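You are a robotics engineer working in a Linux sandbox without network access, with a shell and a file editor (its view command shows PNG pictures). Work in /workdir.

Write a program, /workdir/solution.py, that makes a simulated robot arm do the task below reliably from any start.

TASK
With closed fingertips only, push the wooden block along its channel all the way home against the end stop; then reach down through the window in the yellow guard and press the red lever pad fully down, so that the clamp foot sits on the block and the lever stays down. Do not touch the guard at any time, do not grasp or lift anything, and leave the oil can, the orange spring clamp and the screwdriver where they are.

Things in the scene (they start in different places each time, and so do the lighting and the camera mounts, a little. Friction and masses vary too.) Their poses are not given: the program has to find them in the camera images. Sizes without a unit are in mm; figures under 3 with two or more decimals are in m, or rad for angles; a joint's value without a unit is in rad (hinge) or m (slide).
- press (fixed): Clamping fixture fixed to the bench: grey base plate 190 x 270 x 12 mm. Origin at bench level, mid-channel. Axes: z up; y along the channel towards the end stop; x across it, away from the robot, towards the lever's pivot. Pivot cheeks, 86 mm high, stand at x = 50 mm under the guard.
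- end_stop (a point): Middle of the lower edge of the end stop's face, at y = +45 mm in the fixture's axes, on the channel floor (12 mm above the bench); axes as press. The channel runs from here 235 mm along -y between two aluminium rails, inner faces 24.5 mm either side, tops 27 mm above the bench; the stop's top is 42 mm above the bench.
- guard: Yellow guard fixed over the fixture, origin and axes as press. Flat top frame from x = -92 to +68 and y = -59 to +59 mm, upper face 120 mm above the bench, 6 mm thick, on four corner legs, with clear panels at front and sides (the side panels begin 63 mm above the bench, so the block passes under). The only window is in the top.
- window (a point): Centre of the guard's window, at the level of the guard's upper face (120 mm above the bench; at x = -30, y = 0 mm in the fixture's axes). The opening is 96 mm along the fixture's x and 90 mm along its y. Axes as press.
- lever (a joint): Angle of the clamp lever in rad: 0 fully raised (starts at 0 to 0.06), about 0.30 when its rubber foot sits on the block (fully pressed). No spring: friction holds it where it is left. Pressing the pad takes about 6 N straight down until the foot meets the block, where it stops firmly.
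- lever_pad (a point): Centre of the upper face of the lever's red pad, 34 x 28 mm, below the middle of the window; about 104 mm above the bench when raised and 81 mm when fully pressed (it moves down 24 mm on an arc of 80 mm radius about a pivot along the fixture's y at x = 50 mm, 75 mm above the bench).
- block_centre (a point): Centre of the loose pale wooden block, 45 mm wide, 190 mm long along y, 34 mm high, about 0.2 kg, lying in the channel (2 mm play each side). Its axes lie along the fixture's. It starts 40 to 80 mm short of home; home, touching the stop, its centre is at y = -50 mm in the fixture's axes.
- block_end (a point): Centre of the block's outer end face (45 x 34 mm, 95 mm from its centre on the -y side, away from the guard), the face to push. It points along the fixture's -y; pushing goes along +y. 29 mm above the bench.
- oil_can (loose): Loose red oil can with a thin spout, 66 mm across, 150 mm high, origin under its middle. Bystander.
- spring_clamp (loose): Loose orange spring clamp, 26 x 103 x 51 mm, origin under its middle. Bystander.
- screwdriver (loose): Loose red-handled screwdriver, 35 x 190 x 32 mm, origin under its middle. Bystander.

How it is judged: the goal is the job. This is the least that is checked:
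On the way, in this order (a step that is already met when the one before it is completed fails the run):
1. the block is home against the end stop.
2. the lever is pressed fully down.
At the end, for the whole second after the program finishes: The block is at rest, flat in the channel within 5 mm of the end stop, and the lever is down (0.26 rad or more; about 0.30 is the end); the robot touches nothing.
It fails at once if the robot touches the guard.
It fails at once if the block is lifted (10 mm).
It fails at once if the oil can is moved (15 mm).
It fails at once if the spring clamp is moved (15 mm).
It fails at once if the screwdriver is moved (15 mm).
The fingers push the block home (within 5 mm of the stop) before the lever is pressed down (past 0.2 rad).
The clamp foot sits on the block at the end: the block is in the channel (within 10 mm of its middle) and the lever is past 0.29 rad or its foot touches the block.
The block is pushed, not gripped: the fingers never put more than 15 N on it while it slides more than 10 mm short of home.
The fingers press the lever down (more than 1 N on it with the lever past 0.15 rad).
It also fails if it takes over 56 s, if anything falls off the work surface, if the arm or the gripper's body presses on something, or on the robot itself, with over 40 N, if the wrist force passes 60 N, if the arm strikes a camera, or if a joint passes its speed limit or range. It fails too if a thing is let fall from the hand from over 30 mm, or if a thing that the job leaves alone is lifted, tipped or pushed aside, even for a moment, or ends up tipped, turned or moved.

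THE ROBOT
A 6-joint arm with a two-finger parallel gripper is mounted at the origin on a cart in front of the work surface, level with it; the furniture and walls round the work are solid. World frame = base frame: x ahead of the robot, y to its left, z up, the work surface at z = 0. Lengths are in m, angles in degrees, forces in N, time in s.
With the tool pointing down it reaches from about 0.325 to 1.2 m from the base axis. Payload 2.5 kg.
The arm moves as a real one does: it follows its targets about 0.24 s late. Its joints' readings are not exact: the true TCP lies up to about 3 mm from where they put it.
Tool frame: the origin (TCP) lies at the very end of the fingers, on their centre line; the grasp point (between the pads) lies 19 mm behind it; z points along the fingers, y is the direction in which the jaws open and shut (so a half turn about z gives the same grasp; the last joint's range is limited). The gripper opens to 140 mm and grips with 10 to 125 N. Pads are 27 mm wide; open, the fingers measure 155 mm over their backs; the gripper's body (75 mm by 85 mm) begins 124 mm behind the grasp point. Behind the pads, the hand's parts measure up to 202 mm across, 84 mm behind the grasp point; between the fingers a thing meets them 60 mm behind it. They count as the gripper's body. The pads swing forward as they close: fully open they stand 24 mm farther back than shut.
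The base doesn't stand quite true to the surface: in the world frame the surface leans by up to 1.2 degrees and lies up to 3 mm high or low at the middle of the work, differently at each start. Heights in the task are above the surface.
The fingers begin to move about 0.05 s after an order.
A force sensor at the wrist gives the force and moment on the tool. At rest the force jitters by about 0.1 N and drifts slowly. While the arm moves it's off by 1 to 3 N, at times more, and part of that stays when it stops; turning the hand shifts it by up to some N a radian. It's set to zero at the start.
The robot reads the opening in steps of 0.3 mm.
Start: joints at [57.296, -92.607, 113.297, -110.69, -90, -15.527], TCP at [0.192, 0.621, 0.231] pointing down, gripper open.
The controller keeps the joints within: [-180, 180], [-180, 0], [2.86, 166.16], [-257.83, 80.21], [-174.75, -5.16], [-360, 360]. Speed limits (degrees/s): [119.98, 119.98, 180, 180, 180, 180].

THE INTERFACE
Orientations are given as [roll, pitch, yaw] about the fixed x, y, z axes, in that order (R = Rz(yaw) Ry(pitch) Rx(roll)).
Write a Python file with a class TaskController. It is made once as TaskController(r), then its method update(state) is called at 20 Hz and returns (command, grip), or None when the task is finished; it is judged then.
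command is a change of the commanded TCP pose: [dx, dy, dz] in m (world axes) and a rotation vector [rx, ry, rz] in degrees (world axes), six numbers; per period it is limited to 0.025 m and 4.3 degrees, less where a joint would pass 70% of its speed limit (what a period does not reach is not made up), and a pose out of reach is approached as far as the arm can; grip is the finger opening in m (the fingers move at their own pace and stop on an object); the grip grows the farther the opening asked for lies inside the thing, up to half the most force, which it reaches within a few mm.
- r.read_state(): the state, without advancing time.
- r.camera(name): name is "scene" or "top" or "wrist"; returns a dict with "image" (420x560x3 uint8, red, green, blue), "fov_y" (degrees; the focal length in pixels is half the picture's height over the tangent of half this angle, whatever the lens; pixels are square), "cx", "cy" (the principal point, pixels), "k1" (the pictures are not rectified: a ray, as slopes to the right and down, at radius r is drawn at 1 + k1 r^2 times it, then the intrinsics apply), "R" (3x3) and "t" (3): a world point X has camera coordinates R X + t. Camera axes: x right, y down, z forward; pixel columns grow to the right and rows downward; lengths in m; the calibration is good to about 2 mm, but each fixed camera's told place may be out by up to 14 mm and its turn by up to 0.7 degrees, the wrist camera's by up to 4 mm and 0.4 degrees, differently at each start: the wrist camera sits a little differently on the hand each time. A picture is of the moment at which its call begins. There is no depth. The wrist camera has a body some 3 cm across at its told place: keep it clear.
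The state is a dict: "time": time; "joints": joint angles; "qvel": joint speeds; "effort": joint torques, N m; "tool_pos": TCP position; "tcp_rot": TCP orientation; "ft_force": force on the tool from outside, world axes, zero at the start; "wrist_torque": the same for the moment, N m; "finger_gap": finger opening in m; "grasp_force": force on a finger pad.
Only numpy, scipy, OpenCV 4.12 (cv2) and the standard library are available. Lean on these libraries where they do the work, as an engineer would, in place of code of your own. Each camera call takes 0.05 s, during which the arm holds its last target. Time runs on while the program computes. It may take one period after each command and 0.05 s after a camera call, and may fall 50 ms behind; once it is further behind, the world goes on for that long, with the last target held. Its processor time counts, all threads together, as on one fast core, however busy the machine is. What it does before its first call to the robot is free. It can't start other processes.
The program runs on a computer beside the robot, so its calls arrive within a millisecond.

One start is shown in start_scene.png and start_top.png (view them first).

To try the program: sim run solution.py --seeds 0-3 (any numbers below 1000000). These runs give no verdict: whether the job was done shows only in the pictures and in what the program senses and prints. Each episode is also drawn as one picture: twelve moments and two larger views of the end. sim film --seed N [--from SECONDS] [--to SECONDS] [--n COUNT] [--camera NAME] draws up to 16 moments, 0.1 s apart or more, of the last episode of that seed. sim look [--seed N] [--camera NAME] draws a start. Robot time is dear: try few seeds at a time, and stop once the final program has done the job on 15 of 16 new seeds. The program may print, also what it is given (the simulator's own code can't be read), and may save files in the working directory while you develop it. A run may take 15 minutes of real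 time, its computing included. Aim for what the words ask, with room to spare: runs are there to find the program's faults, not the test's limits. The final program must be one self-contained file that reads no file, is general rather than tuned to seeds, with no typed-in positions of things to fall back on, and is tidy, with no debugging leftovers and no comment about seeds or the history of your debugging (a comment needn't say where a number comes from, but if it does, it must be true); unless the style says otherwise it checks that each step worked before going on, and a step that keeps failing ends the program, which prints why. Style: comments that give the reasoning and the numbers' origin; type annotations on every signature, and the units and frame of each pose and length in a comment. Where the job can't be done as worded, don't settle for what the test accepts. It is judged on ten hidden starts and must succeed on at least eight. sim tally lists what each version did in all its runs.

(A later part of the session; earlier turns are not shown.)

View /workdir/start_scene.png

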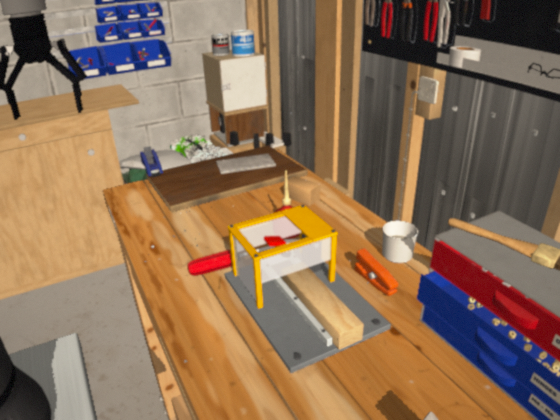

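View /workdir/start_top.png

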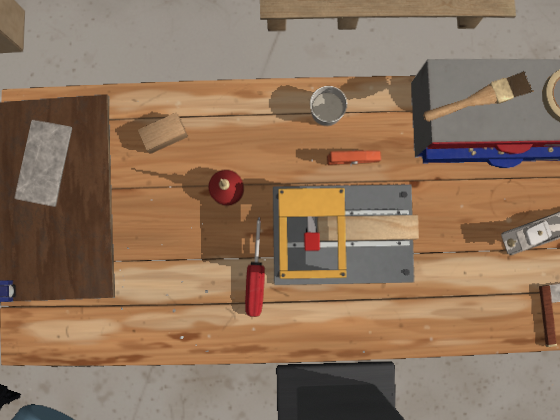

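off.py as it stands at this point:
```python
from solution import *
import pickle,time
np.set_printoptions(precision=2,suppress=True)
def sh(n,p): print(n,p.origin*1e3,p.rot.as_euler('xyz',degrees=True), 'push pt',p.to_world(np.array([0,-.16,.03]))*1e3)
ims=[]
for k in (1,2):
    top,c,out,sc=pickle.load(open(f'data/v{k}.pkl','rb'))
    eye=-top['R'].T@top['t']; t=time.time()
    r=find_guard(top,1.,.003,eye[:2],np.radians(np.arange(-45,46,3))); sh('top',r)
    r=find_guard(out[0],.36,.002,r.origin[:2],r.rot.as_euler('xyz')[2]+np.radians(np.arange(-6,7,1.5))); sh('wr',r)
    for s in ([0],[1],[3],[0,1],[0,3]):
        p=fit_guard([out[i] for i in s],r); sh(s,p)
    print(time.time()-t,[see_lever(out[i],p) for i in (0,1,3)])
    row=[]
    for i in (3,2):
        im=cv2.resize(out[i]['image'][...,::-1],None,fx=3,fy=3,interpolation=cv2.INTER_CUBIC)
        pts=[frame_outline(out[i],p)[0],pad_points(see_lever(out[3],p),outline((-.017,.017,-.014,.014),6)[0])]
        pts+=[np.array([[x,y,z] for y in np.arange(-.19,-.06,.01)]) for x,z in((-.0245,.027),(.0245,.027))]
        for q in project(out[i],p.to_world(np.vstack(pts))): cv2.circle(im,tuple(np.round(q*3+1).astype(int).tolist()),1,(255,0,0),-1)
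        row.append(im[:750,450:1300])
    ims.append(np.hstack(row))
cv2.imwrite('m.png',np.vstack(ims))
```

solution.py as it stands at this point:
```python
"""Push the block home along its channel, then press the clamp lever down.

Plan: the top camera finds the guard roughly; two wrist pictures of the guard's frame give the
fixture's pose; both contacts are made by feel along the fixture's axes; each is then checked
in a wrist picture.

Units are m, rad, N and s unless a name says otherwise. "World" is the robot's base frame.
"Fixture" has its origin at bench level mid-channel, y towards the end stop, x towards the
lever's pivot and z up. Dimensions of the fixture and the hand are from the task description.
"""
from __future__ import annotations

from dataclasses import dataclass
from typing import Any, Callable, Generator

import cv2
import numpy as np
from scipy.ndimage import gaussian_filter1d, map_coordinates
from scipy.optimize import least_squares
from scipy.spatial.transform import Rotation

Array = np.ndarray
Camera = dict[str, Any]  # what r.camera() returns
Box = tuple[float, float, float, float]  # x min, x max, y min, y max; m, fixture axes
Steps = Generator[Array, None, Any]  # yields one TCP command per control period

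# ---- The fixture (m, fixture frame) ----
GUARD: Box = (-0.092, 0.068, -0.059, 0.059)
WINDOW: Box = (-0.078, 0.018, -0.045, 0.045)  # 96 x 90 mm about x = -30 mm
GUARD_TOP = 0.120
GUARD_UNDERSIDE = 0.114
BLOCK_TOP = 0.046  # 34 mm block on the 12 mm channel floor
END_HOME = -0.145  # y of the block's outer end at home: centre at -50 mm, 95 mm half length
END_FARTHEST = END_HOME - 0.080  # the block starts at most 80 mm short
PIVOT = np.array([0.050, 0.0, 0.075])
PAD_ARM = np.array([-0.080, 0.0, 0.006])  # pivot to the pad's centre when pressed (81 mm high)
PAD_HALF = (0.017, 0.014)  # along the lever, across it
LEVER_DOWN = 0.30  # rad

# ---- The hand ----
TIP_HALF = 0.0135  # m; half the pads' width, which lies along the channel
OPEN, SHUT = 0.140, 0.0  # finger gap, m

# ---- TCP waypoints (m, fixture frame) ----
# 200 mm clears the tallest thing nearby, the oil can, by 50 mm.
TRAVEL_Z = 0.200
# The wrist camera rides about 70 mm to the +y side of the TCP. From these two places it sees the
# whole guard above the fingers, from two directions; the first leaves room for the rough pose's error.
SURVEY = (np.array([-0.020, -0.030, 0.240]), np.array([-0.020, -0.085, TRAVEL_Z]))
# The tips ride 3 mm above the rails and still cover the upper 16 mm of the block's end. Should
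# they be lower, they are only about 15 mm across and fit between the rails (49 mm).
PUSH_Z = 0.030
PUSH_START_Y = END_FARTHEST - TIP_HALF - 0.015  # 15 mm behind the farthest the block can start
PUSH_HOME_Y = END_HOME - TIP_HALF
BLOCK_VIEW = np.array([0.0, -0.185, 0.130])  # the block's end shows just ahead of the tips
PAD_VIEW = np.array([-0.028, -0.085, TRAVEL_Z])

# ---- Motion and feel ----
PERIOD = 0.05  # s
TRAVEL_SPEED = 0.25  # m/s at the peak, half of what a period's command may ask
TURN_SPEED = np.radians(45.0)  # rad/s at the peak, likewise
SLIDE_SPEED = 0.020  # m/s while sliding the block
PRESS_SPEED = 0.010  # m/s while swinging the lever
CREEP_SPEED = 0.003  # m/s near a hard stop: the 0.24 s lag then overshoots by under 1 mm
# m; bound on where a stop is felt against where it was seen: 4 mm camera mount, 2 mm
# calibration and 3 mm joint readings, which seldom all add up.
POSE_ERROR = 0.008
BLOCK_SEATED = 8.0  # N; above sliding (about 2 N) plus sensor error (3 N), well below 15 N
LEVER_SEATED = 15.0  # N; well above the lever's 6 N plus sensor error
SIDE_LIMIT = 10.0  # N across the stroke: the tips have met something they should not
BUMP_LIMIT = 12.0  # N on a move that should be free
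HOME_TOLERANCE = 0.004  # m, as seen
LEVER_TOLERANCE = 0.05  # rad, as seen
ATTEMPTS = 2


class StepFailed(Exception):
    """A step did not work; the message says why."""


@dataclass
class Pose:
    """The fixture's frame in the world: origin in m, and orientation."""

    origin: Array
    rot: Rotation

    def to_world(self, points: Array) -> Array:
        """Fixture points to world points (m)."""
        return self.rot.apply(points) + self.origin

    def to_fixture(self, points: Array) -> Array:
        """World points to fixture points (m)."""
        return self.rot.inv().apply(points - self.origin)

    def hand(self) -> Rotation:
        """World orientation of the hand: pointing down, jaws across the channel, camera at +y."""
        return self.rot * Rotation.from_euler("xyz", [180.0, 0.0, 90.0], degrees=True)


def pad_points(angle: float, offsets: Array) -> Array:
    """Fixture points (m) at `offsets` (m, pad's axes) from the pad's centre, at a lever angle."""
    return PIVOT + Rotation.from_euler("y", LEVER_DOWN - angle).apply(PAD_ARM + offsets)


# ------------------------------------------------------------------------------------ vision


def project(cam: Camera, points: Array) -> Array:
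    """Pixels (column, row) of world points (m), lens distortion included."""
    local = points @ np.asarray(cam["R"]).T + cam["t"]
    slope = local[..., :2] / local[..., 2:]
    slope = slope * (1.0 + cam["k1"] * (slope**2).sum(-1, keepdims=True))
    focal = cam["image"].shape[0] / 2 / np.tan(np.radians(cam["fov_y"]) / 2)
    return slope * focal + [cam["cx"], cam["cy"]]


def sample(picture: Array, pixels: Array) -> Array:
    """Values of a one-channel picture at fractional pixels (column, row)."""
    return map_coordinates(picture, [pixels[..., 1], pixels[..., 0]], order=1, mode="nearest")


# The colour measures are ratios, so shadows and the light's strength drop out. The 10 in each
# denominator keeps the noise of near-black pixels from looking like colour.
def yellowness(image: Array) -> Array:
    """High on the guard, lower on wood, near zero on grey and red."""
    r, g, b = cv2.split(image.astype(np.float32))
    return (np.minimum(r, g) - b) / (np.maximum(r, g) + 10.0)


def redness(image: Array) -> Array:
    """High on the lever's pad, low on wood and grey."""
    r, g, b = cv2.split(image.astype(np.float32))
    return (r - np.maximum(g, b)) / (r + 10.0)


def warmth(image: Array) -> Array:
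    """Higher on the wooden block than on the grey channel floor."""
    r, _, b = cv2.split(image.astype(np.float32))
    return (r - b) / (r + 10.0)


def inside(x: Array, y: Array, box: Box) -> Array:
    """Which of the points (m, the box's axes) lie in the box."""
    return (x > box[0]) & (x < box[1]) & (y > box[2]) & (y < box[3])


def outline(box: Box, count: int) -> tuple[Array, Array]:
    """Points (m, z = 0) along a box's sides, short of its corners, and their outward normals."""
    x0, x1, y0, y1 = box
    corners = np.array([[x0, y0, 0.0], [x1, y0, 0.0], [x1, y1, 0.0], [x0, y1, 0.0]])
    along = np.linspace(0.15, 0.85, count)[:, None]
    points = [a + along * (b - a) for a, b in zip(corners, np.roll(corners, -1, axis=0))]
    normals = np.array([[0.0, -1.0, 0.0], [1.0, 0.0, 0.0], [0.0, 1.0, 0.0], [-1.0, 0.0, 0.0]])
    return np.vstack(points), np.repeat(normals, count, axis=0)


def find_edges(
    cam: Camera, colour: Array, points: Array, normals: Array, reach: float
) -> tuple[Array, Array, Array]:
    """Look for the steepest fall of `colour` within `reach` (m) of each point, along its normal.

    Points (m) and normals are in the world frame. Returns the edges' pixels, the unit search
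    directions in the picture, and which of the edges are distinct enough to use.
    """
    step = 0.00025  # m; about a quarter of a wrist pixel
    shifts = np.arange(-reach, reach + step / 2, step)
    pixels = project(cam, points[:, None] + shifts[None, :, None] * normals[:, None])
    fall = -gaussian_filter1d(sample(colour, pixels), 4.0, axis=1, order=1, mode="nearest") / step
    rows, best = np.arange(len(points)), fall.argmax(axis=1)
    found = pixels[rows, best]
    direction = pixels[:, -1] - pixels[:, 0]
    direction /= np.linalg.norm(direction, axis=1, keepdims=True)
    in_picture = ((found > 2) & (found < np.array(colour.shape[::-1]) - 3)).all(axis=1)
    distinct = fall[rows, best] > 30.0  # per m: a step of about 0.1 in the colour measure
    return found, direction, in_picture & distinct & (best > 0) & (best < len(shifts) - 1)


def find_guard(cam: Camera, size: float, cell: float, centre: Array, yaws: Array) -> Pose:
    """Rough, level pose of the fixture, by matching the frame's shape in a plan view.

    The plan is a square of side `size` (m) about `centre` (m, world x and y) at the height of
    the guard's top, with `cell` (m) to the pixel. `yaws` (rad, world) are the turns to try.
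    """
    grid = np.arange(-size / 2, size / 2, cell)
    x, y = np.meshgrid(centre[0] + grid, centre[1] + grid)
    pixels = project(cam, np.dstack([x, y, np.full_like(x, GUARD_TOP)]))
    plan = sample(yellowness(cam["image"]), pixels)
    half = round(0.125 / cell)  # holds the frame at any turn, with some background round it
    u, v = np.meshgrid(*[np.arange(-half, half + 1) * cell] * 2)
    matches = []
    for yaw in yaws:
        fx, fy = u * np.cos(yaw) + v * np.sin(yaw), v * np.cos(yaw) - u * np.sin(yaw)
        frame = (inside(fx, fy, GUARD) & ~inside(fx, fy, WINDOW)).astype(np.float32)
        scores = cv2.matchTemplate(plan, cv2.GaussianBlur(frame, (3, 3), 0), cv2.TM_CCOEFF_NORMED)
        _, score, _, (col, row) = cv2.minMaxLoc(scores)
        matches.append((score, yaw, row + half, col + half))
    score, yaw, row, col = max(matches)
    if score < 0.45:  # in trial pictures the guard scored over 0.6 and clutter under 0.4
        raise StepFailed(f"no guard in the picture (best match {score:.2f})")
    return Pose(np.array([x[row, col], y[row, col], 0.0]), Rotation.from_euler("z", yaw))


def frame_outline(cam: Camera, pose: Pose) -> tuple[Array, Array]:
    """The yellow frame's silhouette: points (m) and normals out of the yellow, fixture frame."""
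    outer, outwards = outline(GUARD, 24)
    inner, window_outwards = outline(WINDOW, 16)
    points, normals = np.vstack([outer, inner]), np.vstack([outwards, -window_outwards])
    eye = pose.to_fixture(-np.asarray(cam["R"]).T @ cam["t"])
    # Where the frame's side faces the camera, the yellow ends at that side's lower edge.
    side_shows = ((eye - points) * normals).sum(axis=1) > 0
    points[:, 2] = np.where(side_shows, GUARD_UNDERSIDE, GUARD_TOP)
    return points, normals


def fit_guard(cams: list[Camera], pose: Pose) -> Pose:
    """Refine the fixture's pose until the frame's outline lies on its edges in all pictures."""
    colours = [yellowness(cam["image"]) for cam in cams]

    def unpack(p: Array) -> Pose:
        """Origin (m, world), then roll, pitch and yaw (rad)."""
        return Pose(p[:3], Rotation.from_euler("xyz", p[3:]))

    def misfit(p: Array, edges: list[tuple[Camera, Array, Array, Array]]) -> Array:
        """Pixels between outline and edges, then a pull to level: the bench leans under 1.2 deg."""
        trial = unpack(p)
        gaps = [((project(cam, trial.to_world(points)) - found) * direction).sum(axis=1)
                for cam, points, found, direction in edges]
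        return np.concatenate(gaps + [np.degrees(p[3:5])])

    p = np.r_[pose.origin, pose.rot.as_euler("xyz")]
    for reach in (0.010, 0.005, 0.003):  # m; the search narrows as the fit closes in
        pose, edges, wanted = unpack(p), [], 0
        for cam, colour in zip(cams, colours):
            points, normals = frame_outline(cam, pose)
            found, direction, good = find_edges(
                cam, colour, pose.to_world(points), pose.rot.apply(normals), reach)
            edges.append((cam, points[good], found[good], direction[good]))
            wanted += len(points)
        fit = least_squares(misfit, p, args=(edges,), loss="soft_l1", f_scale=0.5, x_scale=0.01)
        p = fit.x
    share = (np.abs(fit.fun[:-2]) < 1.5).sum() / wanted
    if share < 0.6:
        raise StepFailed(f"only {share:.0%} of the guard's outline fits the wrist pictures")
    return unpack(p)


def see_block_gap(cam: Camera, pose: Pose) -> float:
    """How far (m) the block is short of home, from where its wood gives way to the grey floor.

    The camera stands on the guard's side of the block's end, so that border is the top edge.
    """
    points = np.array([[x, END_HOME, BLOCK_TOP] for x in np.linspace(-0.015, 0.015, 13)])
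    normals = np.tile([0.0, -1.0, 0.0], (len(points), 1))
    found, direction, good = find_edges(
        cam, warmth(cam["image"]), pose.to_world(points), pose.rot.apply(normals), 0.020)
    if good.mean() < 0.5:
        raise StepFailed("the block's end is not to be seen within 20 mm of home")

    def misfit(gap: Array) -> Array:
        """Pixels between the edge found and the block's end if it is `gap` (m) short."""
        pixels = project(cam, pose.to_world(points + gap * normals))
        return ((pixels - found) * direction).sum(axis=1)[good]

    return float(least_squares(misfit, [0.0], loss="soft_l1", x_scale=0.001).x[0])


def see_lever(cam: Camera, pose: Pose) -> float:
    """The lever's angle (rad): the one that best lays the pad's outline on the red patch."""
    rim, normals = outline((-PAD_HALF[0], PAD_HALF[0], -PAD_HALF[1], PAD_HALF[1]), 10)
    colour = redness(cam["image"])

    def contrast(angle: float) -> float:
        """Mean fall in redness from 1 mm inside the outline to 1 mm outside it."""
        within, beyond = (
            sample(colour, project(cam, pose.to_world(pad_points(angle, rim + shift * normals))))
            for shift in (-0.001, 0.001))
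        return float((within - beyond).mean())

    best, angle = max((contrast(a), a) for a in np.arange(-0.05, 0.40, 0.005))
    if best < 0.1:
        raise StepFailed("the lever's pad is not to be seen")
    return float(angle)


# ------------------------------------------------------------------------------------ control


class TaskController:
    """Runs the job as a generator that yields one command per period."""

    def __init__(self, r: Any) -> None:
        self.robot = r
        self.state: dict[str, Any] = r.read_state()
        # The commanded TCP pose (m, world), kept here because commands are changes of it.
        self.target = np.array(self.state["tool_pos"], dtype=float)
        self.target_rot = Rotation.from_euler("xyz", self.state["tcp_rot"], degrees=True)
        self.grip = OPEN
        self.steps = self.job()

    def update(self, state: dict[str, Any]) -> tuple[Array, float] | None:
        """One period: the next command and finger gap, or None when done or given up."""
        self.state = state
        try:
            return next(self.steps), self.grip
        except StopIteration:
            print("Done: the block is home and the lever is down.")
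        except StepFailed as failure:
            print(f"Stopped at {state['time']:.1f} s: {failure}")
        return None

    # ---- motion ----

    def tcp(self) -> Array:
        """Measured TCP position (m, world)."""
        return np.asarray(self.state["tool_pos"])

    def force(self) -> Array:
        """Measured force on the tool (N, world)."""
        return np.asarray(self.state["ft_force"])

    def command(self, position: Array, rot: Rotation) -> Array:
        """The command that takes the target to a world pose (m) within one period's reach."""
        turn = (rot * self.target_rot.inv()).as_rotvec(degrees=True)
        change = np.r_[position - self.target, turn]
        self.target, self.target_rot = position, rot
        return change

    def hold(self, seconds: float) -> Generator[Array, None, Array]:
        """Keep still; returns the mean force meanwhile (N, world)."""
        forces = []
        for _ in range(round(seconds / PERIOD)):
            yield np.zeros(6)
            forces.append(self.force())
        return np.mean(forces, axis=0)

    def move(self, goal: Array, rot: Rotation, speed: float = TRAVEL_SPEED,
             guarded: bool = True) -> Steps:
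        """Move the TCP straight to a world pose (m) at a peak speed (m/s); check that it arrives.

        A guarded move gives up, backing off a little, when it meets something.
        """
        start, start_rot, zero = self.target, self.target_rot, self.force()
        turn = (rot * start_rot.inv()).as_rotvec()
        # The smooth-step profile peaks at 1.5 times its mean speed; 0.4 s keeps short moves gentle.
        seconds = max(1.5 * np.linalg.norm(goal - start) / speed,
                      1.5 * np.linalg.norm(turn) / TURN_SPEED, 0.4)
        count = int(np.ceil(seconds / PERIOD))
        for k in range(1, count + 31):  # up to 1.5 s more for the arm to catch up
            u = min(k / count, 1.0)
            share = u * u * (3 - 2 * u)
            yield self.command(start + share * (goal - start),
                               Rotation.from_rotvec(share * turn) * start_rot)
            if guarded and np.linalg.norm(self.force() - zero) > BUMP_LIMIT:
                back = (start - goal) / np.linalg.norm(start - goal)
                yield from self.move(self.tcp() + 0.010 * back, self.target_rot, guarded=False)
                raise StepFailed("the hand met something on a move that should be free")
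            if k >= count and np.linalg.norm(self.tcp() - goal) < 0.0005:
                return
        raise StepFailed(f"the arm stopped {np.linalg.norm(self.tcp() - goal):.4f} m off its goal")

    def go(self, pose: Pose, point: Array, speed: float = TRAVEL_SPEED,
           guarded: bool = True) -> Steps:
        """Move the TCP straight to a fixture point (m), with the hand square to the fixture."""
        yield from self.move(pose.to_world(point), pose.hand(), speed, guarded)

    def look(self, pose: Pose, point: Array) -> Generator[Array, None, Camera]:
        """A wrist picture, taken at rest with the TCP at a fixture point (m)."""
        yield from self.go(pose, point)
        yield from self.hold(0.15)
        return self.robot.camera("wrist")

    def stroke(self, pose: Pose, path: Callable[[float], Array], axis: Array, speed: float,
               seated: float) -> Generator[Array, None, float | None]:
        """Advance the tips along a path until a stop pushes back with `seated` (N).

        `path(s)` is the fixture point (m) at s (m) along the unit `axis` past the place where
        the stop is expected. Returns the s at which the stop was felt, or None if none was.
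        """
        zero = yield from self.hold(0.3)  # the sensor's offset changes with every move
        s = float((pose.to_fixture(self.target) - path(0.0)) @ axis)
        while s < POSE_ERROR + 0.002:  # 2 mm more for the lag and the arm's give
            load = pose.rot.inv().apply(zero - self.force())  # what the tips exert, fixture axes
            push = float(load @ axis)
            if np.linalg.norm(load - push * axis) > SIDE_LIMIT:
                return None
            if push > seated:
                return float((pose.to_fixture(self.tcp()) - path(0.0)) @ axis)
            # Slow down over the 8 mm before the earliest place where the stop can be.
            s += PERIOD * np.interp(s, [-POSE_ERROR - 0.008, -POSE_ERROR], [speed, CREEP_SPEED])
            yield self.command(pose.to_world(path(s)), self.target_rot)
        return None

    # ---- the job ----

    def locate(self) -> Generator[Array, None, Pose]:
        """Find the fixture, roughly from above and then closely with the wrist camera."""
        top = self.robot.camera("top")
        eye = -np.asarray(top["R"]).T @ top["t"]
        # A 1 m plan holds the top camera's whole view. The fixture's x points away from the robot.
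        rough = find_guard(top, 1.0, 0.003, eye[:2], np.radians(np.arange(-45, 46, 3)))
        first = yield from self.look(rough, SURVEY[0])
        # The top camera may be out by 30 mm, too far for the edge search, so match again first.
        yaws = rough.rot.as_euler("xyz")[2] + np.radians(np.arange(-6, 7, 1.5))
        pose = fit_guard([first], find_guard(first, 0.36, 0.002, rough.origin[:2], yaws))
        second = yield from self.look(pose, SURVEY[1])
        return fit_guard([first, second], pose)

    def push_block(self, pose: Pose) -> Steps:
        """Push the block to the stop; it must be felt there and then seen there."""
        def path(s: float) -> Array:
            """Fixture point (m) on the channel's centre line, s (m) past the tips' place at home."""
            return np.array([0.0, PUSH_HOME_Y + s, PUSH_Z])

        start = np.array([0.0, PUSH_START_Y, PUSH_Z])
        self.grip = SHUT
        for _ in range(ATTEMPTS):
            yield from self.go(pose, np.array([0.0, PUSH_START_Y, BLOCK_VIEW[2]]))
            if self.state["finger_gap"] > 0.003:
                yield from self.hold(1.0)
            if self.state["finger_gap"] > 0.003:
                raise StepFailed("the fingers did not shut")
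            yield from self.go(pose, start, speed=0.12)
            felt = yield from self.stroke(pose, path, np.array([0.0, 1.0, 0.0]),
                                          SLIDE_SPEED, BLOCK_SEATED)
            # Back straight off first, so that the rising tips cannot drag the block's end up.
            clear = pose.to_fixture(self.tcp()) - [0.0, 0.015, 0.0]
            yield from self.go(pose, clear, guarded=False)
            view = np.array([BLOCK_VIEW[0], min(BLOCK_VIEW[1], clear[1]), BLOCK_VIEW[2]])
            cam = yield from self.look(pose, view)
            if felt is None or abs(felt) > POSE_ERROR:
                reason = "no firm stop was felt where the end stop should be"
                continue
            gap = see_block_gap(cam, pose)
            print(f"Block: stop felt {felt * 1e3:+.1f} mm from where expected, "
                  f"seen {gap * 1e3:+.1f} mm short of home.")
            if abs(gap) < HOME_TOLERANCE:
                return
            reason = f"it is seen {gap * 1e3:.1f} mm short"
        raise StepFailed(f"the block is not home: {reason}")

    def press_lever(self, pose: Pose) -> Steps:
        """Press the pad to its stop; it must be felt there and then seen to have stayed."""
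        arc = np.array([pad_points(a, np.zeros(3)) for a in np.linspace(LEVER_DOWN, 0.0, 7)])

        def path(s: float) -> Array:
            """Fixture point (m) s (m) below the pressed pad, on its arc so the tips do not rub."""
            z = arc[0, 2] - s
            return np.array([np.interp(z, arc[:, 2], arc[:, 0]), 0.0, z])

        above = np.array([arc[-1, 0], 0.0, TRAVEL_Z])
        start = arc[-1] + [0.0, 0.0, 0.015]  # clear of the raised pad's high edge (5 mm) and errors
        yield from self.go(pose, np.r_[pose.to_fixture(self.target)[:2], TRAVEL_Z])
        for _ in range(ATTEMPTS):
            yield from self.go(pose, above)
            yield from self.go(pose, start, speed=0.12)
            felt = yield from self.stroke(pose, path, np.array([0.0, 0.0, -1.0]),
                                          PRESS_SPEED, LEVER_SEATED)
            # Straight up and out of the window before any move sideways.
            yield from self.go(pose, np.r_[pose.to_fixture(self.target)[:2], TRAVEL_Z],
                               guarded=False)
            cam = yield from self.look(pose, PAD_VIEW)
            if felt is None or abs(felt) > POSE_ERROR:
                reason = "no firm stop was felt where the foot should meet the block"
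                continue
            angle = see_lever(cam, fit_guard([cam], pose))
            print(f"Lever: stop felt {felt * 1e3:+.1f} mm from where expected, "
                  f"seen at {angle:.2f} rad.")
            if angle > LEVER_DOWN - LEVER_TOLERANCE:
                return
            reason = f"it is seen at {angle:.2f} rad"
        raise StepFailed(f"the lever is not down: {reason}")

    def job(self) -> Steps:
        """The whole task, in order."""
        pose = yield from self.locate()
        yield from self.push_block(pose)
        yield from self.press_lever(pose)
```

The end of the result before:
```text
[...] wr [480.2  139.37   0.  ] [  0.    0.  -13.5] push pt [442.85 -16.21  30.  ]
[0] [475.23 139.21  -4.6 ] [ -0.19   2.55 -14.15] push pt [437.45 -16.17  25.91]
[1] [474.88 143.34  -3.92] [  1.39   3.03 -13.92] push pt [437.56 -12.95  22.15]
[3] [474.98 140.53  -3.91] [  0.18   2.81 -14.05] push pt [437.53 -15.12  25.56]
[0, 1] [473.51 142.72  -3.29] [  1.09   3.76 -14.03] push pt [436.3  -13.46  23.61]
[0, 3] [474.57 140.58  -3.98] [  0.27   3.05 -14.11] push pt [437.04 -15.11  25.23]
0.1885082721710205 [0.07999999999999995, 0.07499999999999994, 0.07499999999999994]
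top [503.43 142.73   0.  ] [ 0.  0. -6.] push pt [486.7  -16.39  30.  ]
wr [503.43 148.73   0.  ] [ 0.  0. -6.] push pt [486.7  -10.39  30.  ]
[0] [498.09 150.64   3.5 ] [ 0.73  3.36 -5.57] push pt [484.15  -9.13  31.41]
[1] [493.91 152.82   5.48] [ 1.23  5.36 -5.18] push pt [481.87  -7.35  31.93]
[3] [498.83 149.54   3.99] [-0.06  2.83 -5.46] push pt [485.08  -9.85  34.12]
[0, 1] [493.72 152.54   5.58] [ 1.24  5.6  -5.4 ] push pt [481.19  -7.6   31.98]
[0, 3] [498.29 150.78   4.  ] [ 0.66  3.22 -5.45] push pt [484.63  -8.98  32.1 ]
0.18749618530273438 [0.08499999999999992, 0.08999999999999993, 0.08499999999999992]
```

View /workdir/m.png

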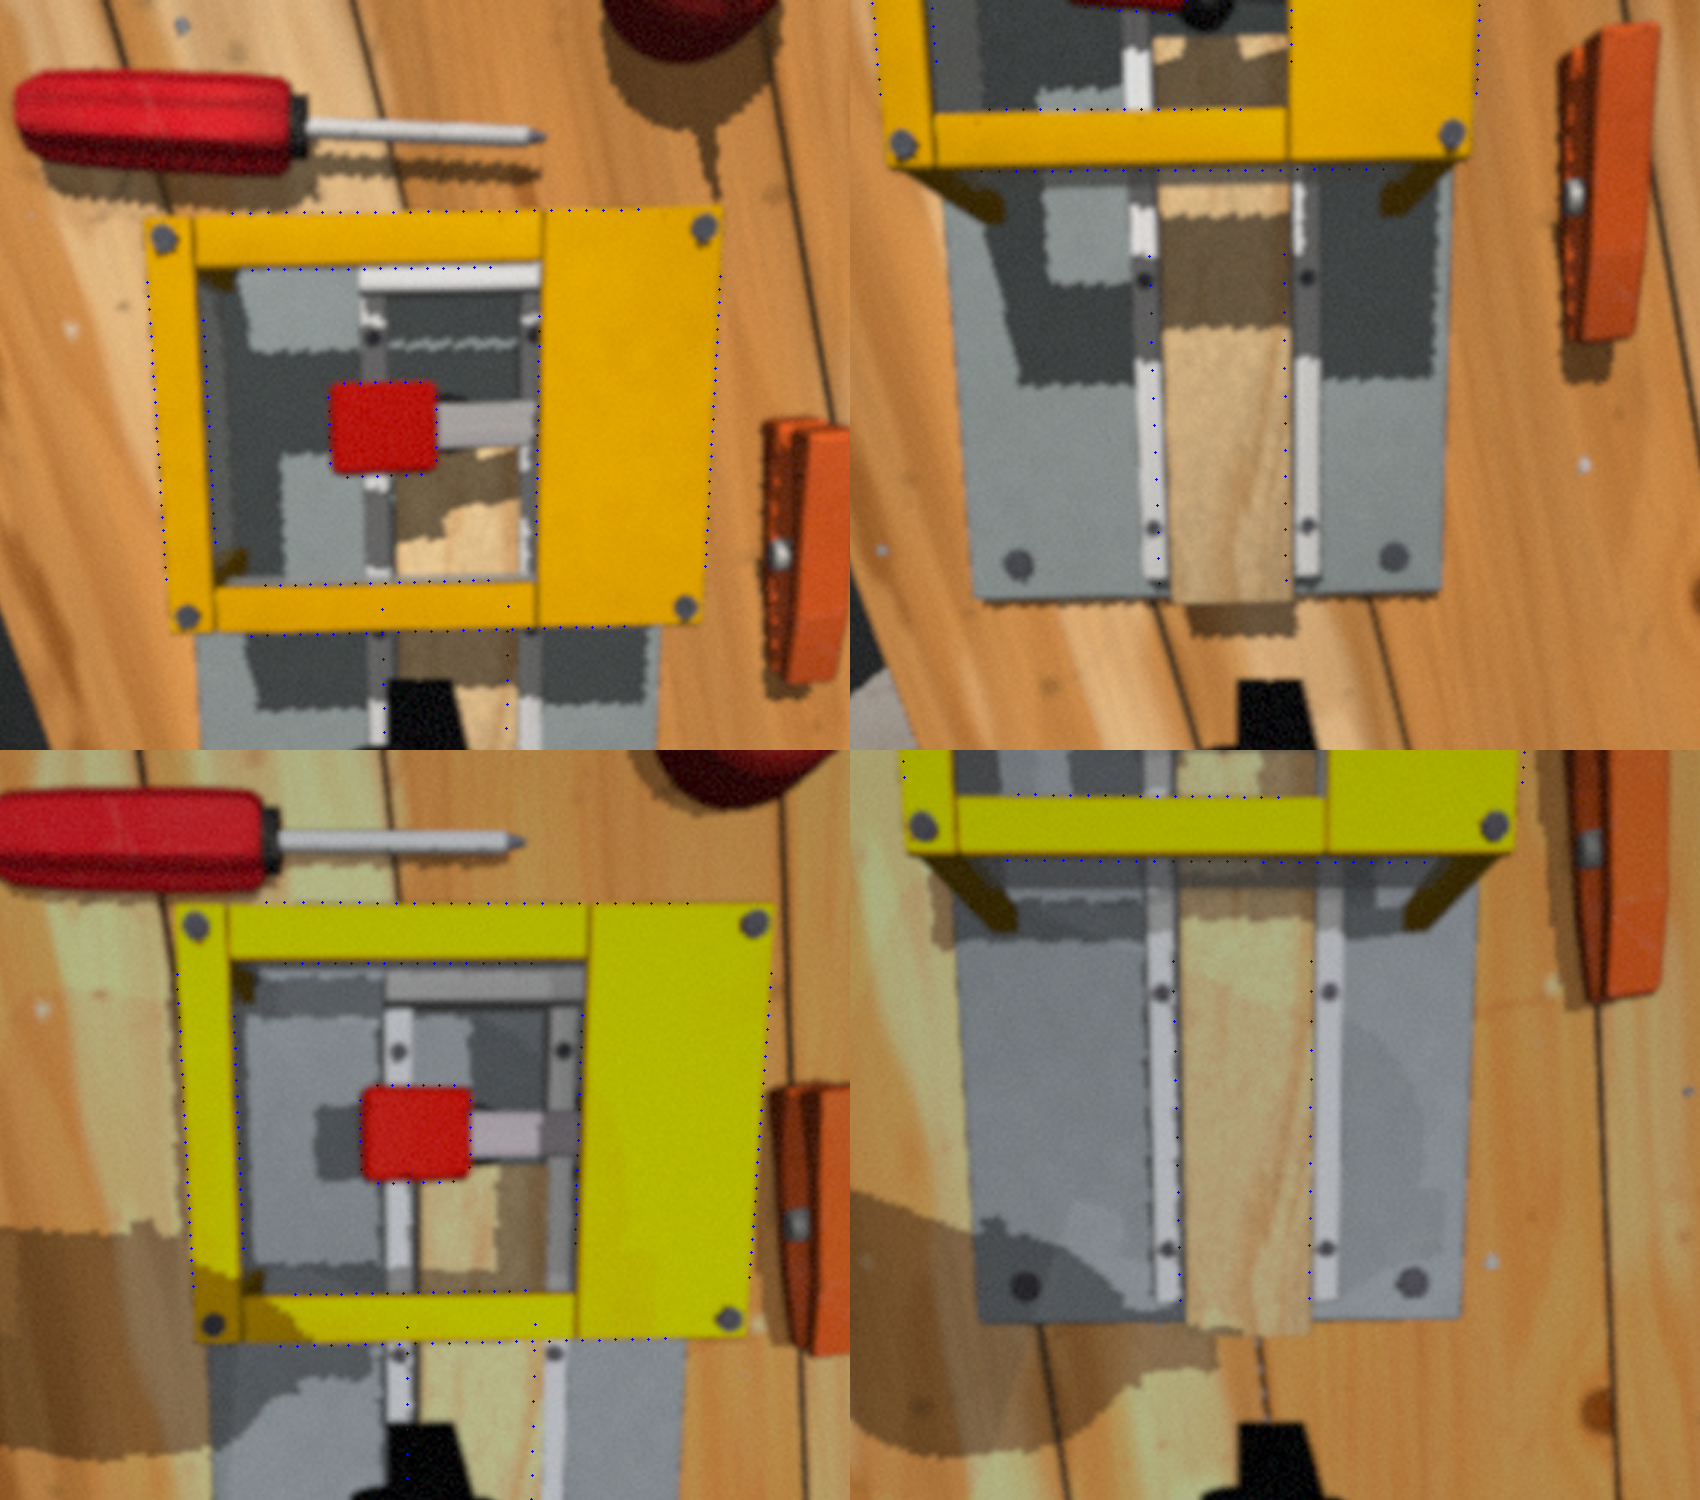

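```bash
cd /workdir; python3 - <<'E'
import re
s=open('solution.py').read()
a=s.index('def frame_outline'); b=s.index('def see_block_gap')
s=s[:a]+'''def fit_guard(cams: list[Camera], pose: Pose) -> Pose:
    """Refine the fixture's pose until the frame's outline lies on its edges in all pictures.

    The pose is kept level. The frame is too small to show the bench's lean, and that lean
    (1.2 degrees at most) shifts the tips by no more than 4 mm in height and 2 mm sideways.
    """
    outer, outwards = outline(GUARD, 24)
    inner, window_outwards = outline(WINDOW, 16)
    points = np.vstack([outer, inner]) + [0.0, 0.0, GUARD_TOP]
    normals = np.vstack([outwards, -window_outwards])  # out of the yellow
    colours = [lit_yellow(cam["image"]) for cam in cams]

    def unpack(p: Array) -> Pose:
        """Origin (m, world), then yaw (rad)."""
        return Pose(p[:3], Rotation.from_euler("z", p[3]))

    def misfit(p: Array, edges: list[tuple[Array, Array, Array]]) -> Array:
        """Pixels between the outline at pose `p` and the edges found."""
        world = unpack(p).to_world(points)
        return np.concatenate([((project(cam, world) - found) * direction).sum(axis=1)[good]
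                               for cam, (found, direction, good) in zip(cams, edges)])

    p = np.r_[pose.origin, pose.rot.as_euler("xyz")[2]]
    for reach in (0.010, 0.005, 0.003):  # m; the search narrows as the fit closes in
        pose = unpack(p)
        edges = [find_edges(cam, colour, pose.to_world(points), pose.rot.apply(normals), reach)
                 for cam, colour in zip(cams, colours)]
        if not all(good.any() for _, _, good in edges):
            raise StepFailed("the guard's edges do not show in a wrist picture")
        fit = least_squares(misfit, p, args=(edges,), loss="soft_l1", f_scale=0.5, x_scale=0.01)
        p = fit.x
    share = (np.abs(fit.fun) < 1.5).sum() / (len(points) * len(cams))
    if share < 0.6:
        raise StepFailed(f"only {share:.0%} of the guard's outline fits the wrist pictures")
    return unpack(p)


'''+s[b:]
s=s.replace('GUARD_UNDERSIDE = 0.114\n','')
s=s.replace('''def inside(''','''def lit_yellow(image: Array) -> Array:
    """Yellow against the picture's own exposure, so that the frame's top face stands out from
    its darker sides. Being a difference, not a ratio, it does not shift a blurred edge."""
    r, g, b = cv2.split(image.astype(np.float32))
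    return (np.minimum(r, g) - b) / np.percentile(r, 90)


def inside(''')
s=s.replace("# The colour measures are ratios","# The next three colour measures are ratios")
s=s.replace("PAD_VIEW = np.array([-0.028, -0.085, TRAVEL_Z])","PAD_VIEW = np.array([0.070, -0.075, TRAVEL_Z])  # from one side, so the pad's depth shows as a shift")
open('solution.py','w').write(s)
o=open('off.py').read()
o=o.replace("frame_outline(out[i],p)[0]","np.vstack([outline(GUARD,24)[0],outline(WINDOW,16)[0]])+[0,0,.12]")
open('off.py','w').write(o)
E
python3 off.py
```

View /workdir/m.png

```text
top [492.2  143.37   0.  ] [  0.   0. -15.] push pt [450.79 -11.18  30.  ]
wr [480.2  139.37   0.  ] [  0.    0.  -13.5] push pt [442.85 -16.21  30.  ]
[0] [479.79 138.62  -5.68] [  0.     0.   -14.04] push pt [440.97 -16.6   24.32]
[1] [479.49 139.53  -4.52] [  0.     0.   -14.14] push pt [440.39 -15.62  25.48]
[3] [479.77 139.13  -5.05] [  0.     0.   -14.05] push pt [440.93 -16.08  24.95]
[0, 1] [479.64 139.21  -4.19] [  0.     0.   -14.05] push pt [440.79 -16.    25.81]
[0, 3] [479.79 138.94  -5.07] [  0.     0.   -14.04] push pt [440.97 -16.28  24.93]
0.1478273868560791 [0.07499999999999994, 0.08999999999999993, 0.08999999999999993]
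top [503.43 142.73   0.  ] [ 0.  0. -6.] push pt [486.7  -16.39  30.  ]
wr [503.43 148.73   0.  ] [ 0.  0. -6.] push pt [486.7  -10.39  30.  ]
[0] [504.04 148.62   2.23] [ 0.    0.   -5.53] push pt [488.62 -10.64  32.23]
[1] [503.36 149.56   3.22] [ 0.    0.   -5.52] push pt [487.98  -9.7   33.22]
[3] [503.97 149.25   2.71] [ 0.    0.   -5.49] push pt [488.67 -10.02  32.71]
[0, 1] [503.64 149.16   3.43] [ 0.    0.   -5.49] push pt [488.33 -10.11  33.43]
[0, 3] [503.99 149.02   2.8 ] [ 0.    0.   -5.55] push pt [488.51 -10.23  32.8 ]
0.1419234275817871 [0.09499999999999993, 0.08999999999999993, 0.10499999999999991]
```

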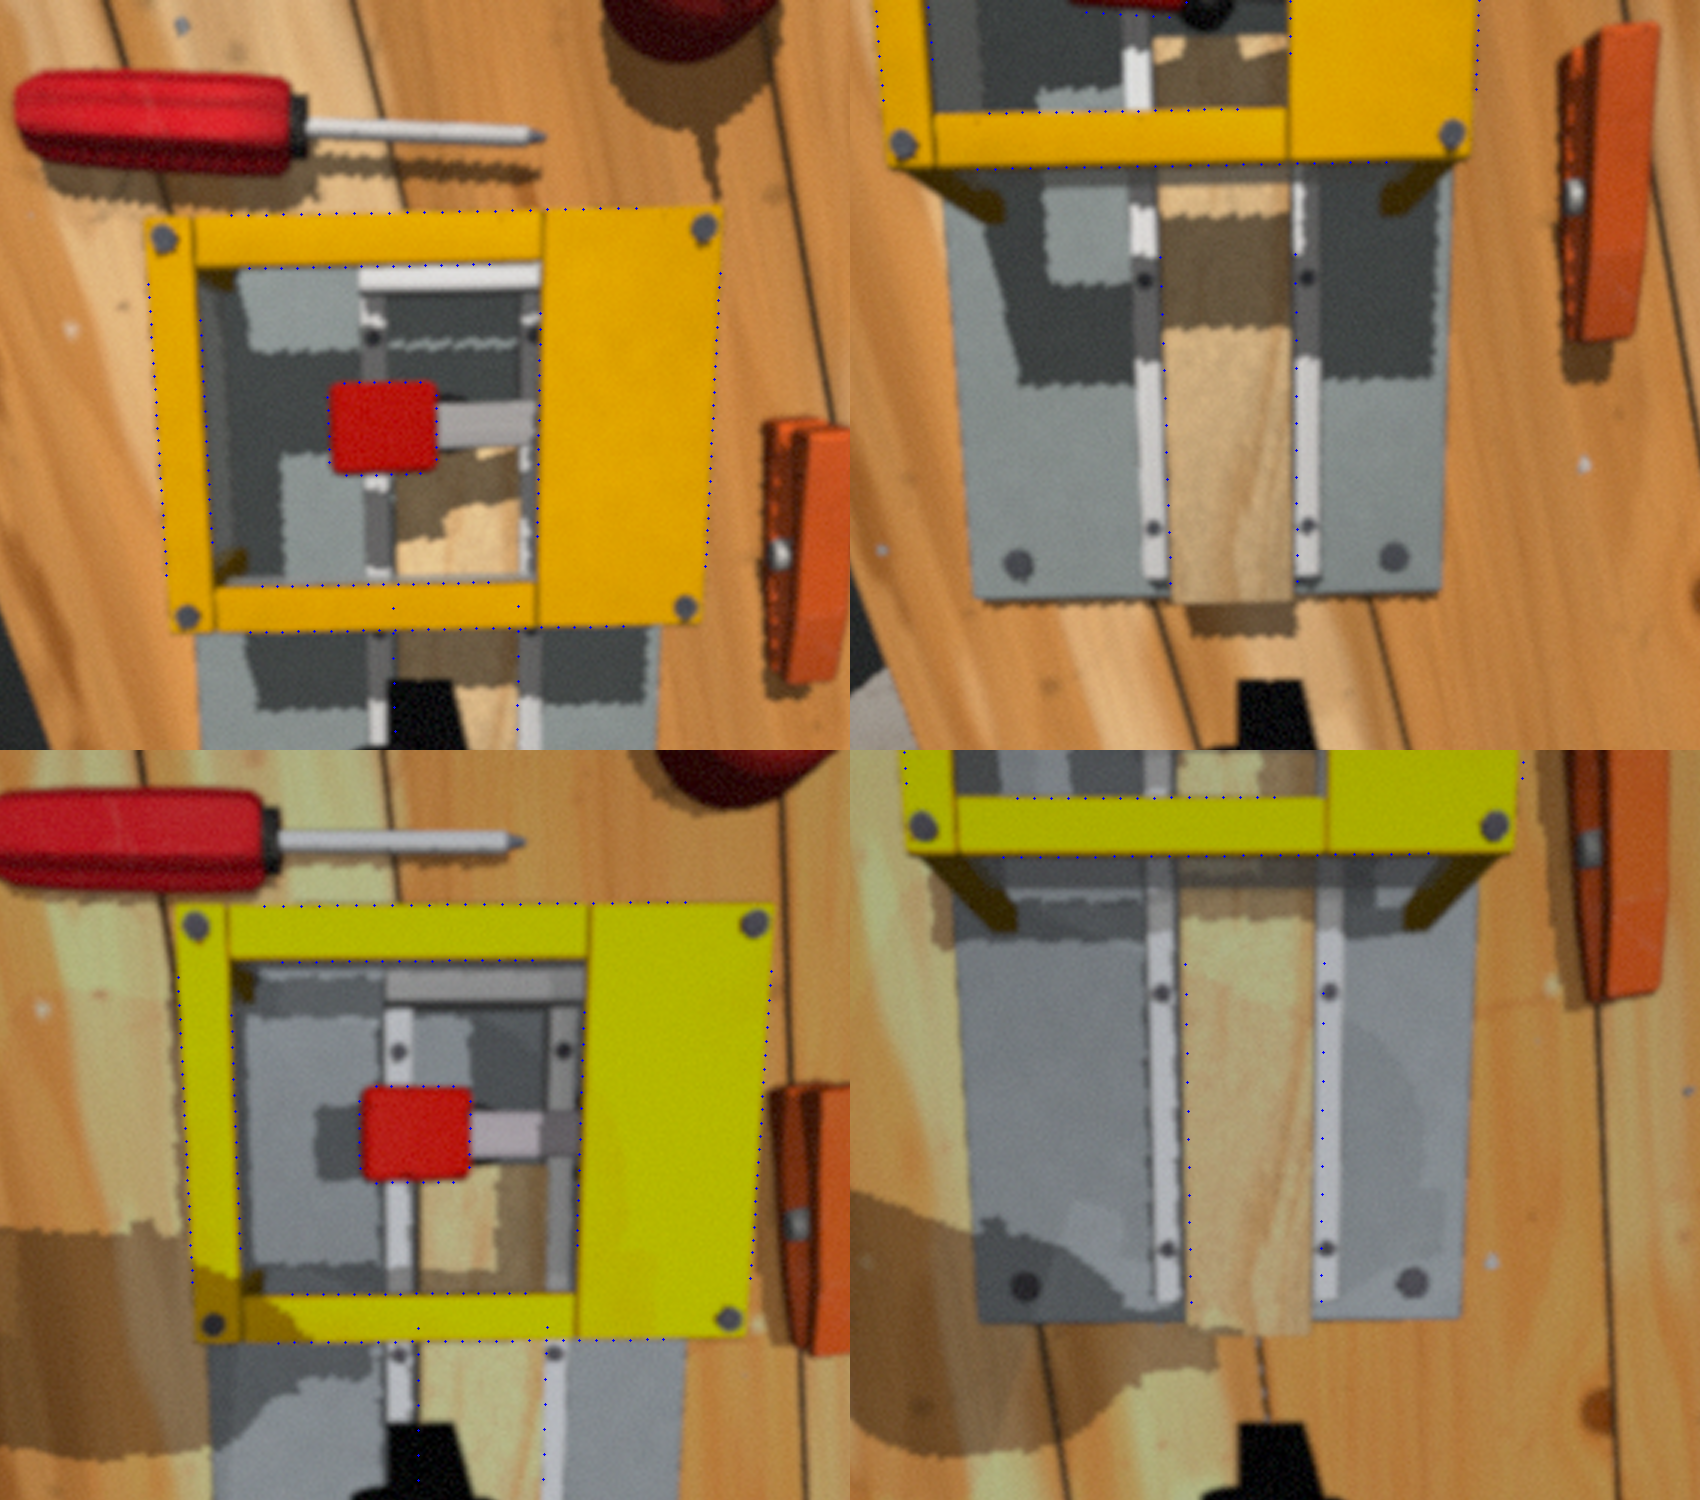

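```bash
cd /workdir; cat > tail.py <<'E'

import pickle, os
_T=TaskController
class _R:
    def __init__(s,r): s.r=r; s.cams=[]
    def read_state(s): return s.r.read_state()
    def camera(s,n):
        c=s.r.camera(n); s.cams.append(c); return c
class TaskController(_T):
    def __init__(s,r):
        s.log=[]; s.pose=None; super().__init__(_R(r))
    def locate(s):
        s.pose=yield from super().locate(); print('pose',s.pose.origin.round(4),s.pose.rot.as_euler('xyz',degrees=True).round(1)); return s.pose
    def update(s,st):
        s.log.append(np.r_[st['time'],st['tool_pos'],s.target,st['ft_force'],st['finger_gap']])
        o=super().update(st)
        if o is None:
            k=len(os.listdir('data')); print('saved',k)
            pickle.dump((np.array(s.log),s.robot.cams,s.pose and (s.pose.origin,s.pose.rot.as_quat())),open(f'data/r{k}.pkl','wb'))
        return o
E
cat solution.py tail.py > dev.py; sim run dev.py --seeds 1,6
```

```text
seed 1: ran (33.8 s)
  peaks (forces smoothed over 0.04 s; joint_speed as a share of its limit): {'wrist_N': 23.27, 'joint_speed': 0.23}
  printed:
    pose [ 0.4985  0.2326 -0.0019] [ 0.   0.  10.8]
    Block: stop felt +2.4 mm from where expected, seen +0.3 mm short of home.
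    Lever: stop felt -2.6 mm from where expected, seen at 0.29 rad.
    Done: the block is home and the lever is down.
    saved 3
seed 6: ran (34.35 s)
  peaks (forces smoothed over 0.04 s; joint_speed as a share of its limit): {'wrist_N': 22.1, 'joint_speed': 0.25}
  printed:
    pose [0.504  0.149  0.0028] [ 0.   0.  -5.6]
    Block: stop felt +1.2 mm from where expected, seen +0.3 mm short of home.
    Lever: stop felt -0.3 mm from where expected, seen at 0.30 rad.
    Done: the block is home and the lever is down.
    saved 4
seed 1 drawn, picture: /workdir/pics/film_5_1.png
seed 6 drawn, picture: /workdir/pics/film_5_6.png
2 run
```

```bash
cd /workdir; cat > plot.py <<'E'
import sys,pickle,numpy as np,cv2
from solution import *
rows=[]
for k in sys.argv[1:]:
    L,cams,(o,q)=pickle.load(open(f'data/r{k}.pkl','rb')); P=Pose(o,Rotation.from_quat(q))
    p=P.to_fixture(L[:,1:4])*1e3; f=P.rot.inv().apply(L[:,7:10])
    im=np.full((420,1120,3),255,np.uint8)
    for v in range(-20,26,5): cv2.line(im,(0,230-v*8),(1120,230-v*8),(220,220,220)); cv2.putText(im,str(v),(0,230-v*8),0,.4,(0,0,0))
    for j,c in enumerate([(0,0,255),(0,160,0),(255,0,0)]): cv2.polylines(im,[np.c_[L[:,0]*30,230-f[:,j]*8].astype(np.int32)],False,c)
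    cv2.polylines(im,[np.c_[L[:,0]*30,420-p[:,2]].astype(np.int32)],False,(0,0,0))
    rows+=[im,np.hstack([c['image'][...,::-1] for c in cams[-2:]])]
cv2.imwrite('m.png',np.vstack(rows))
E
python3 plot.py 3 4
```

View /workdir/m.png

View /workdir/pics/film_5_1.png

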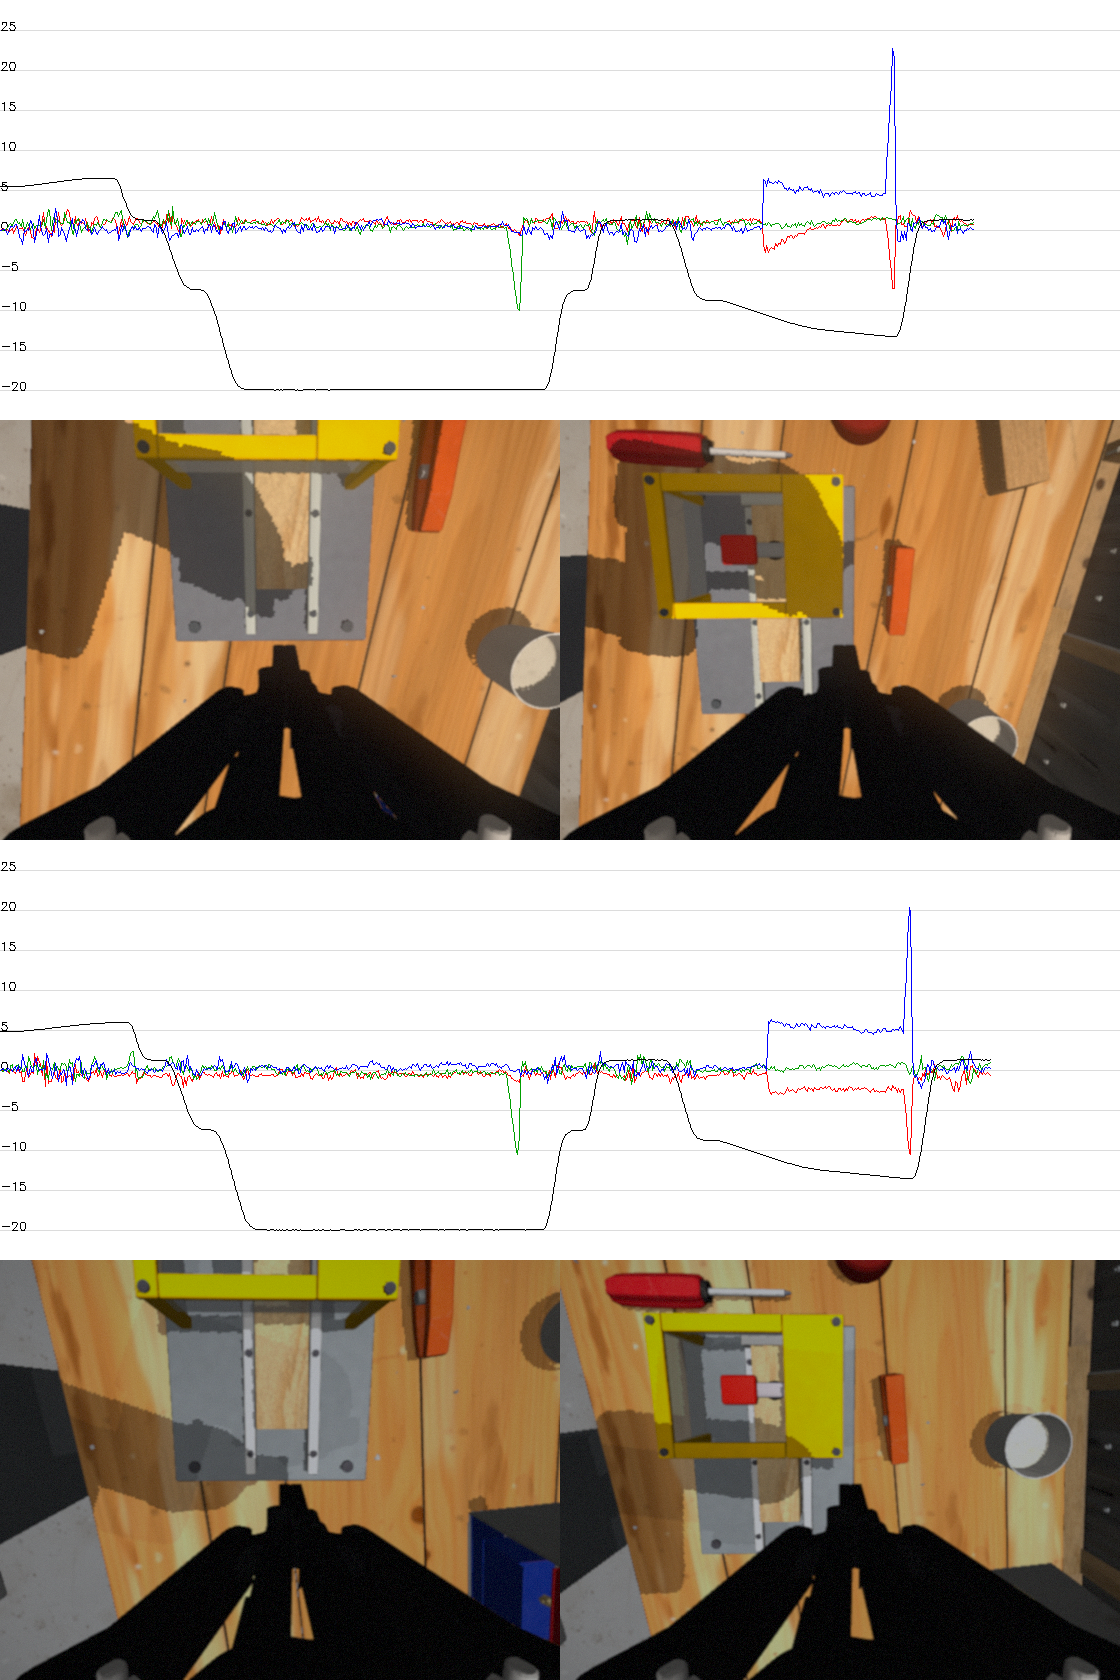

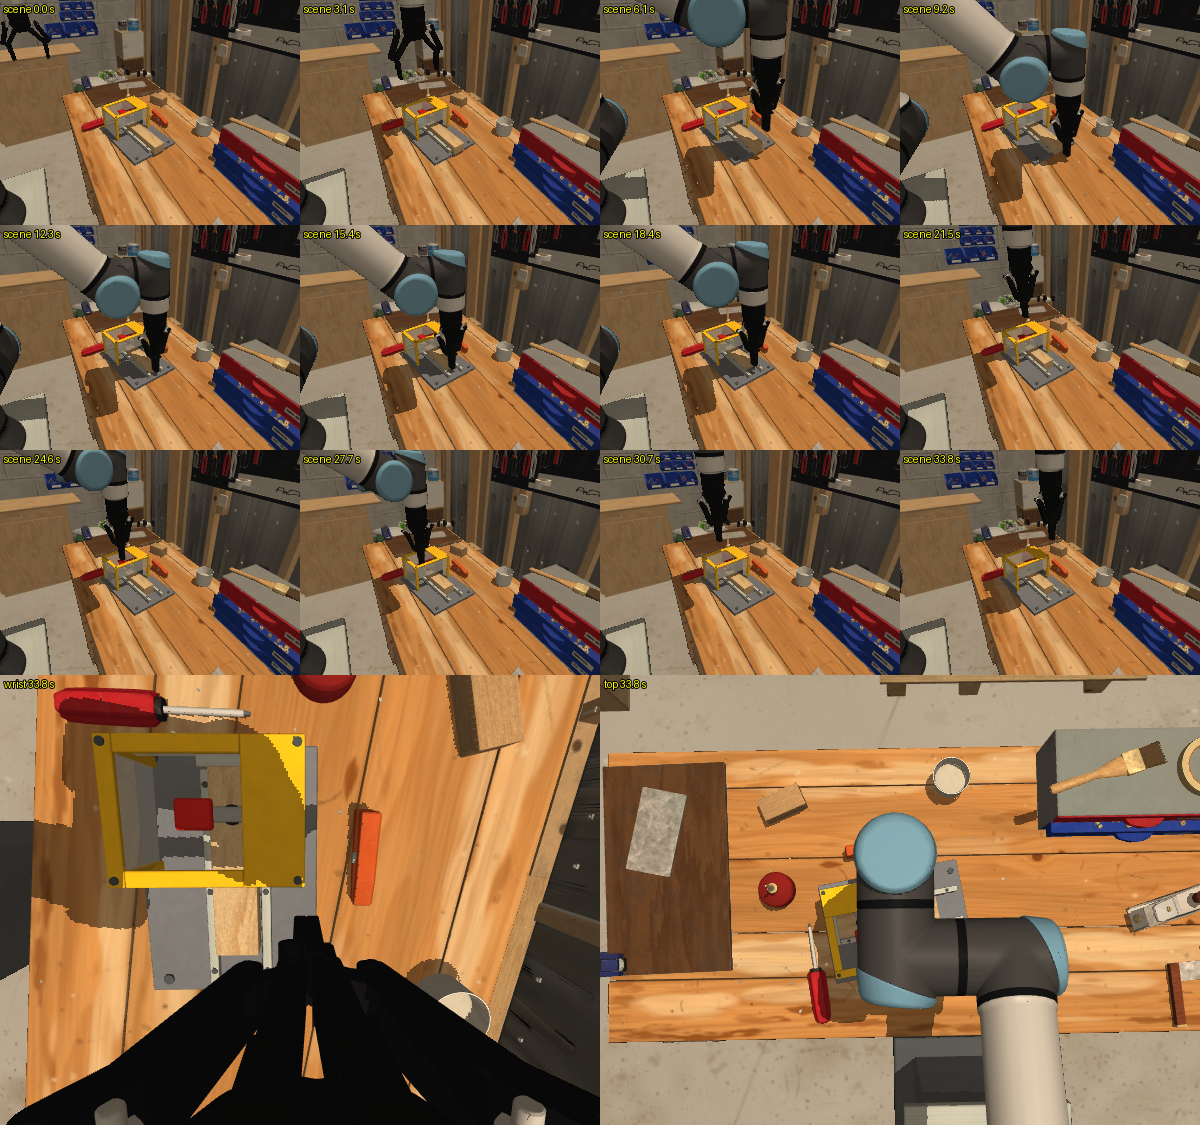

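```bash
cd /workdir; cat > marg.py <<'E'
import sys,pickle,numpy as np,cv2
src=open('solution.py').read().replace("    if share < ","    print('  share %.2f'%share,end='')\n    if share < ").replace("    if score < ","    print('  score %.2f'%score,end='')\n    if score < ").replace("    if best < ","    print('  pad %.2f'%best,end='')\n    if best < ").replace("    if good.mean() < ","    print('  end %.2f'%good.mean(),end='')\n    if good.mean() < ")
exec(src)
for k in sys.argv[1:]:
    L,c,(o,q)=pickle.load(open(f'data/r{k}.pkl','rb'))
    top=c[0]; eye=-top['R'].T@top['t']; print(k,end='')
    r=find_guard(top,1.,.003,eye[:2],np.radians(np.arange(-45,46,3)))
    r2=find_guard(c[1],.36,.002,r.origin[:2],r.rot.as_euler('xyz')[2]+np.radians(np.arange(-6,7,1.5)))
    p=fit_guard(c[1:2],r2); p=fit_guard(c[1:3],p); g=see_block_gap(c[3],p); p2=fit_guard(c[-1:],p); a=see_lever(c[-1],p2)
    print('  gap %.1f lev %.3f'%(g*1e3,a),((r.origin-p.origin)*1e3).round(),((r2.origin-p.origin)*1e3).round(),((p2.origin-p.origin)*1e3).round(1))
E
python3 marg.py 3 4
```

```text
3  score 0.75  score 0.83  share 1.00  share 1.00  end 1.00  share 0.99  pad 0.45  gap 0.3 lev 0.295 [-4. 19.  2.] [-0.  1.  2.] [ 0.1 -1.3  1.7]
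4  score 0.77  score 0.82  share 1.00  share 1.00  end 1.00  share 0.99  pad 0.61  gap 0.3 lev 0.300 [-1. -6. -3.] [-1. -0. -3.] [-0.4 -1.2  1.8]
```

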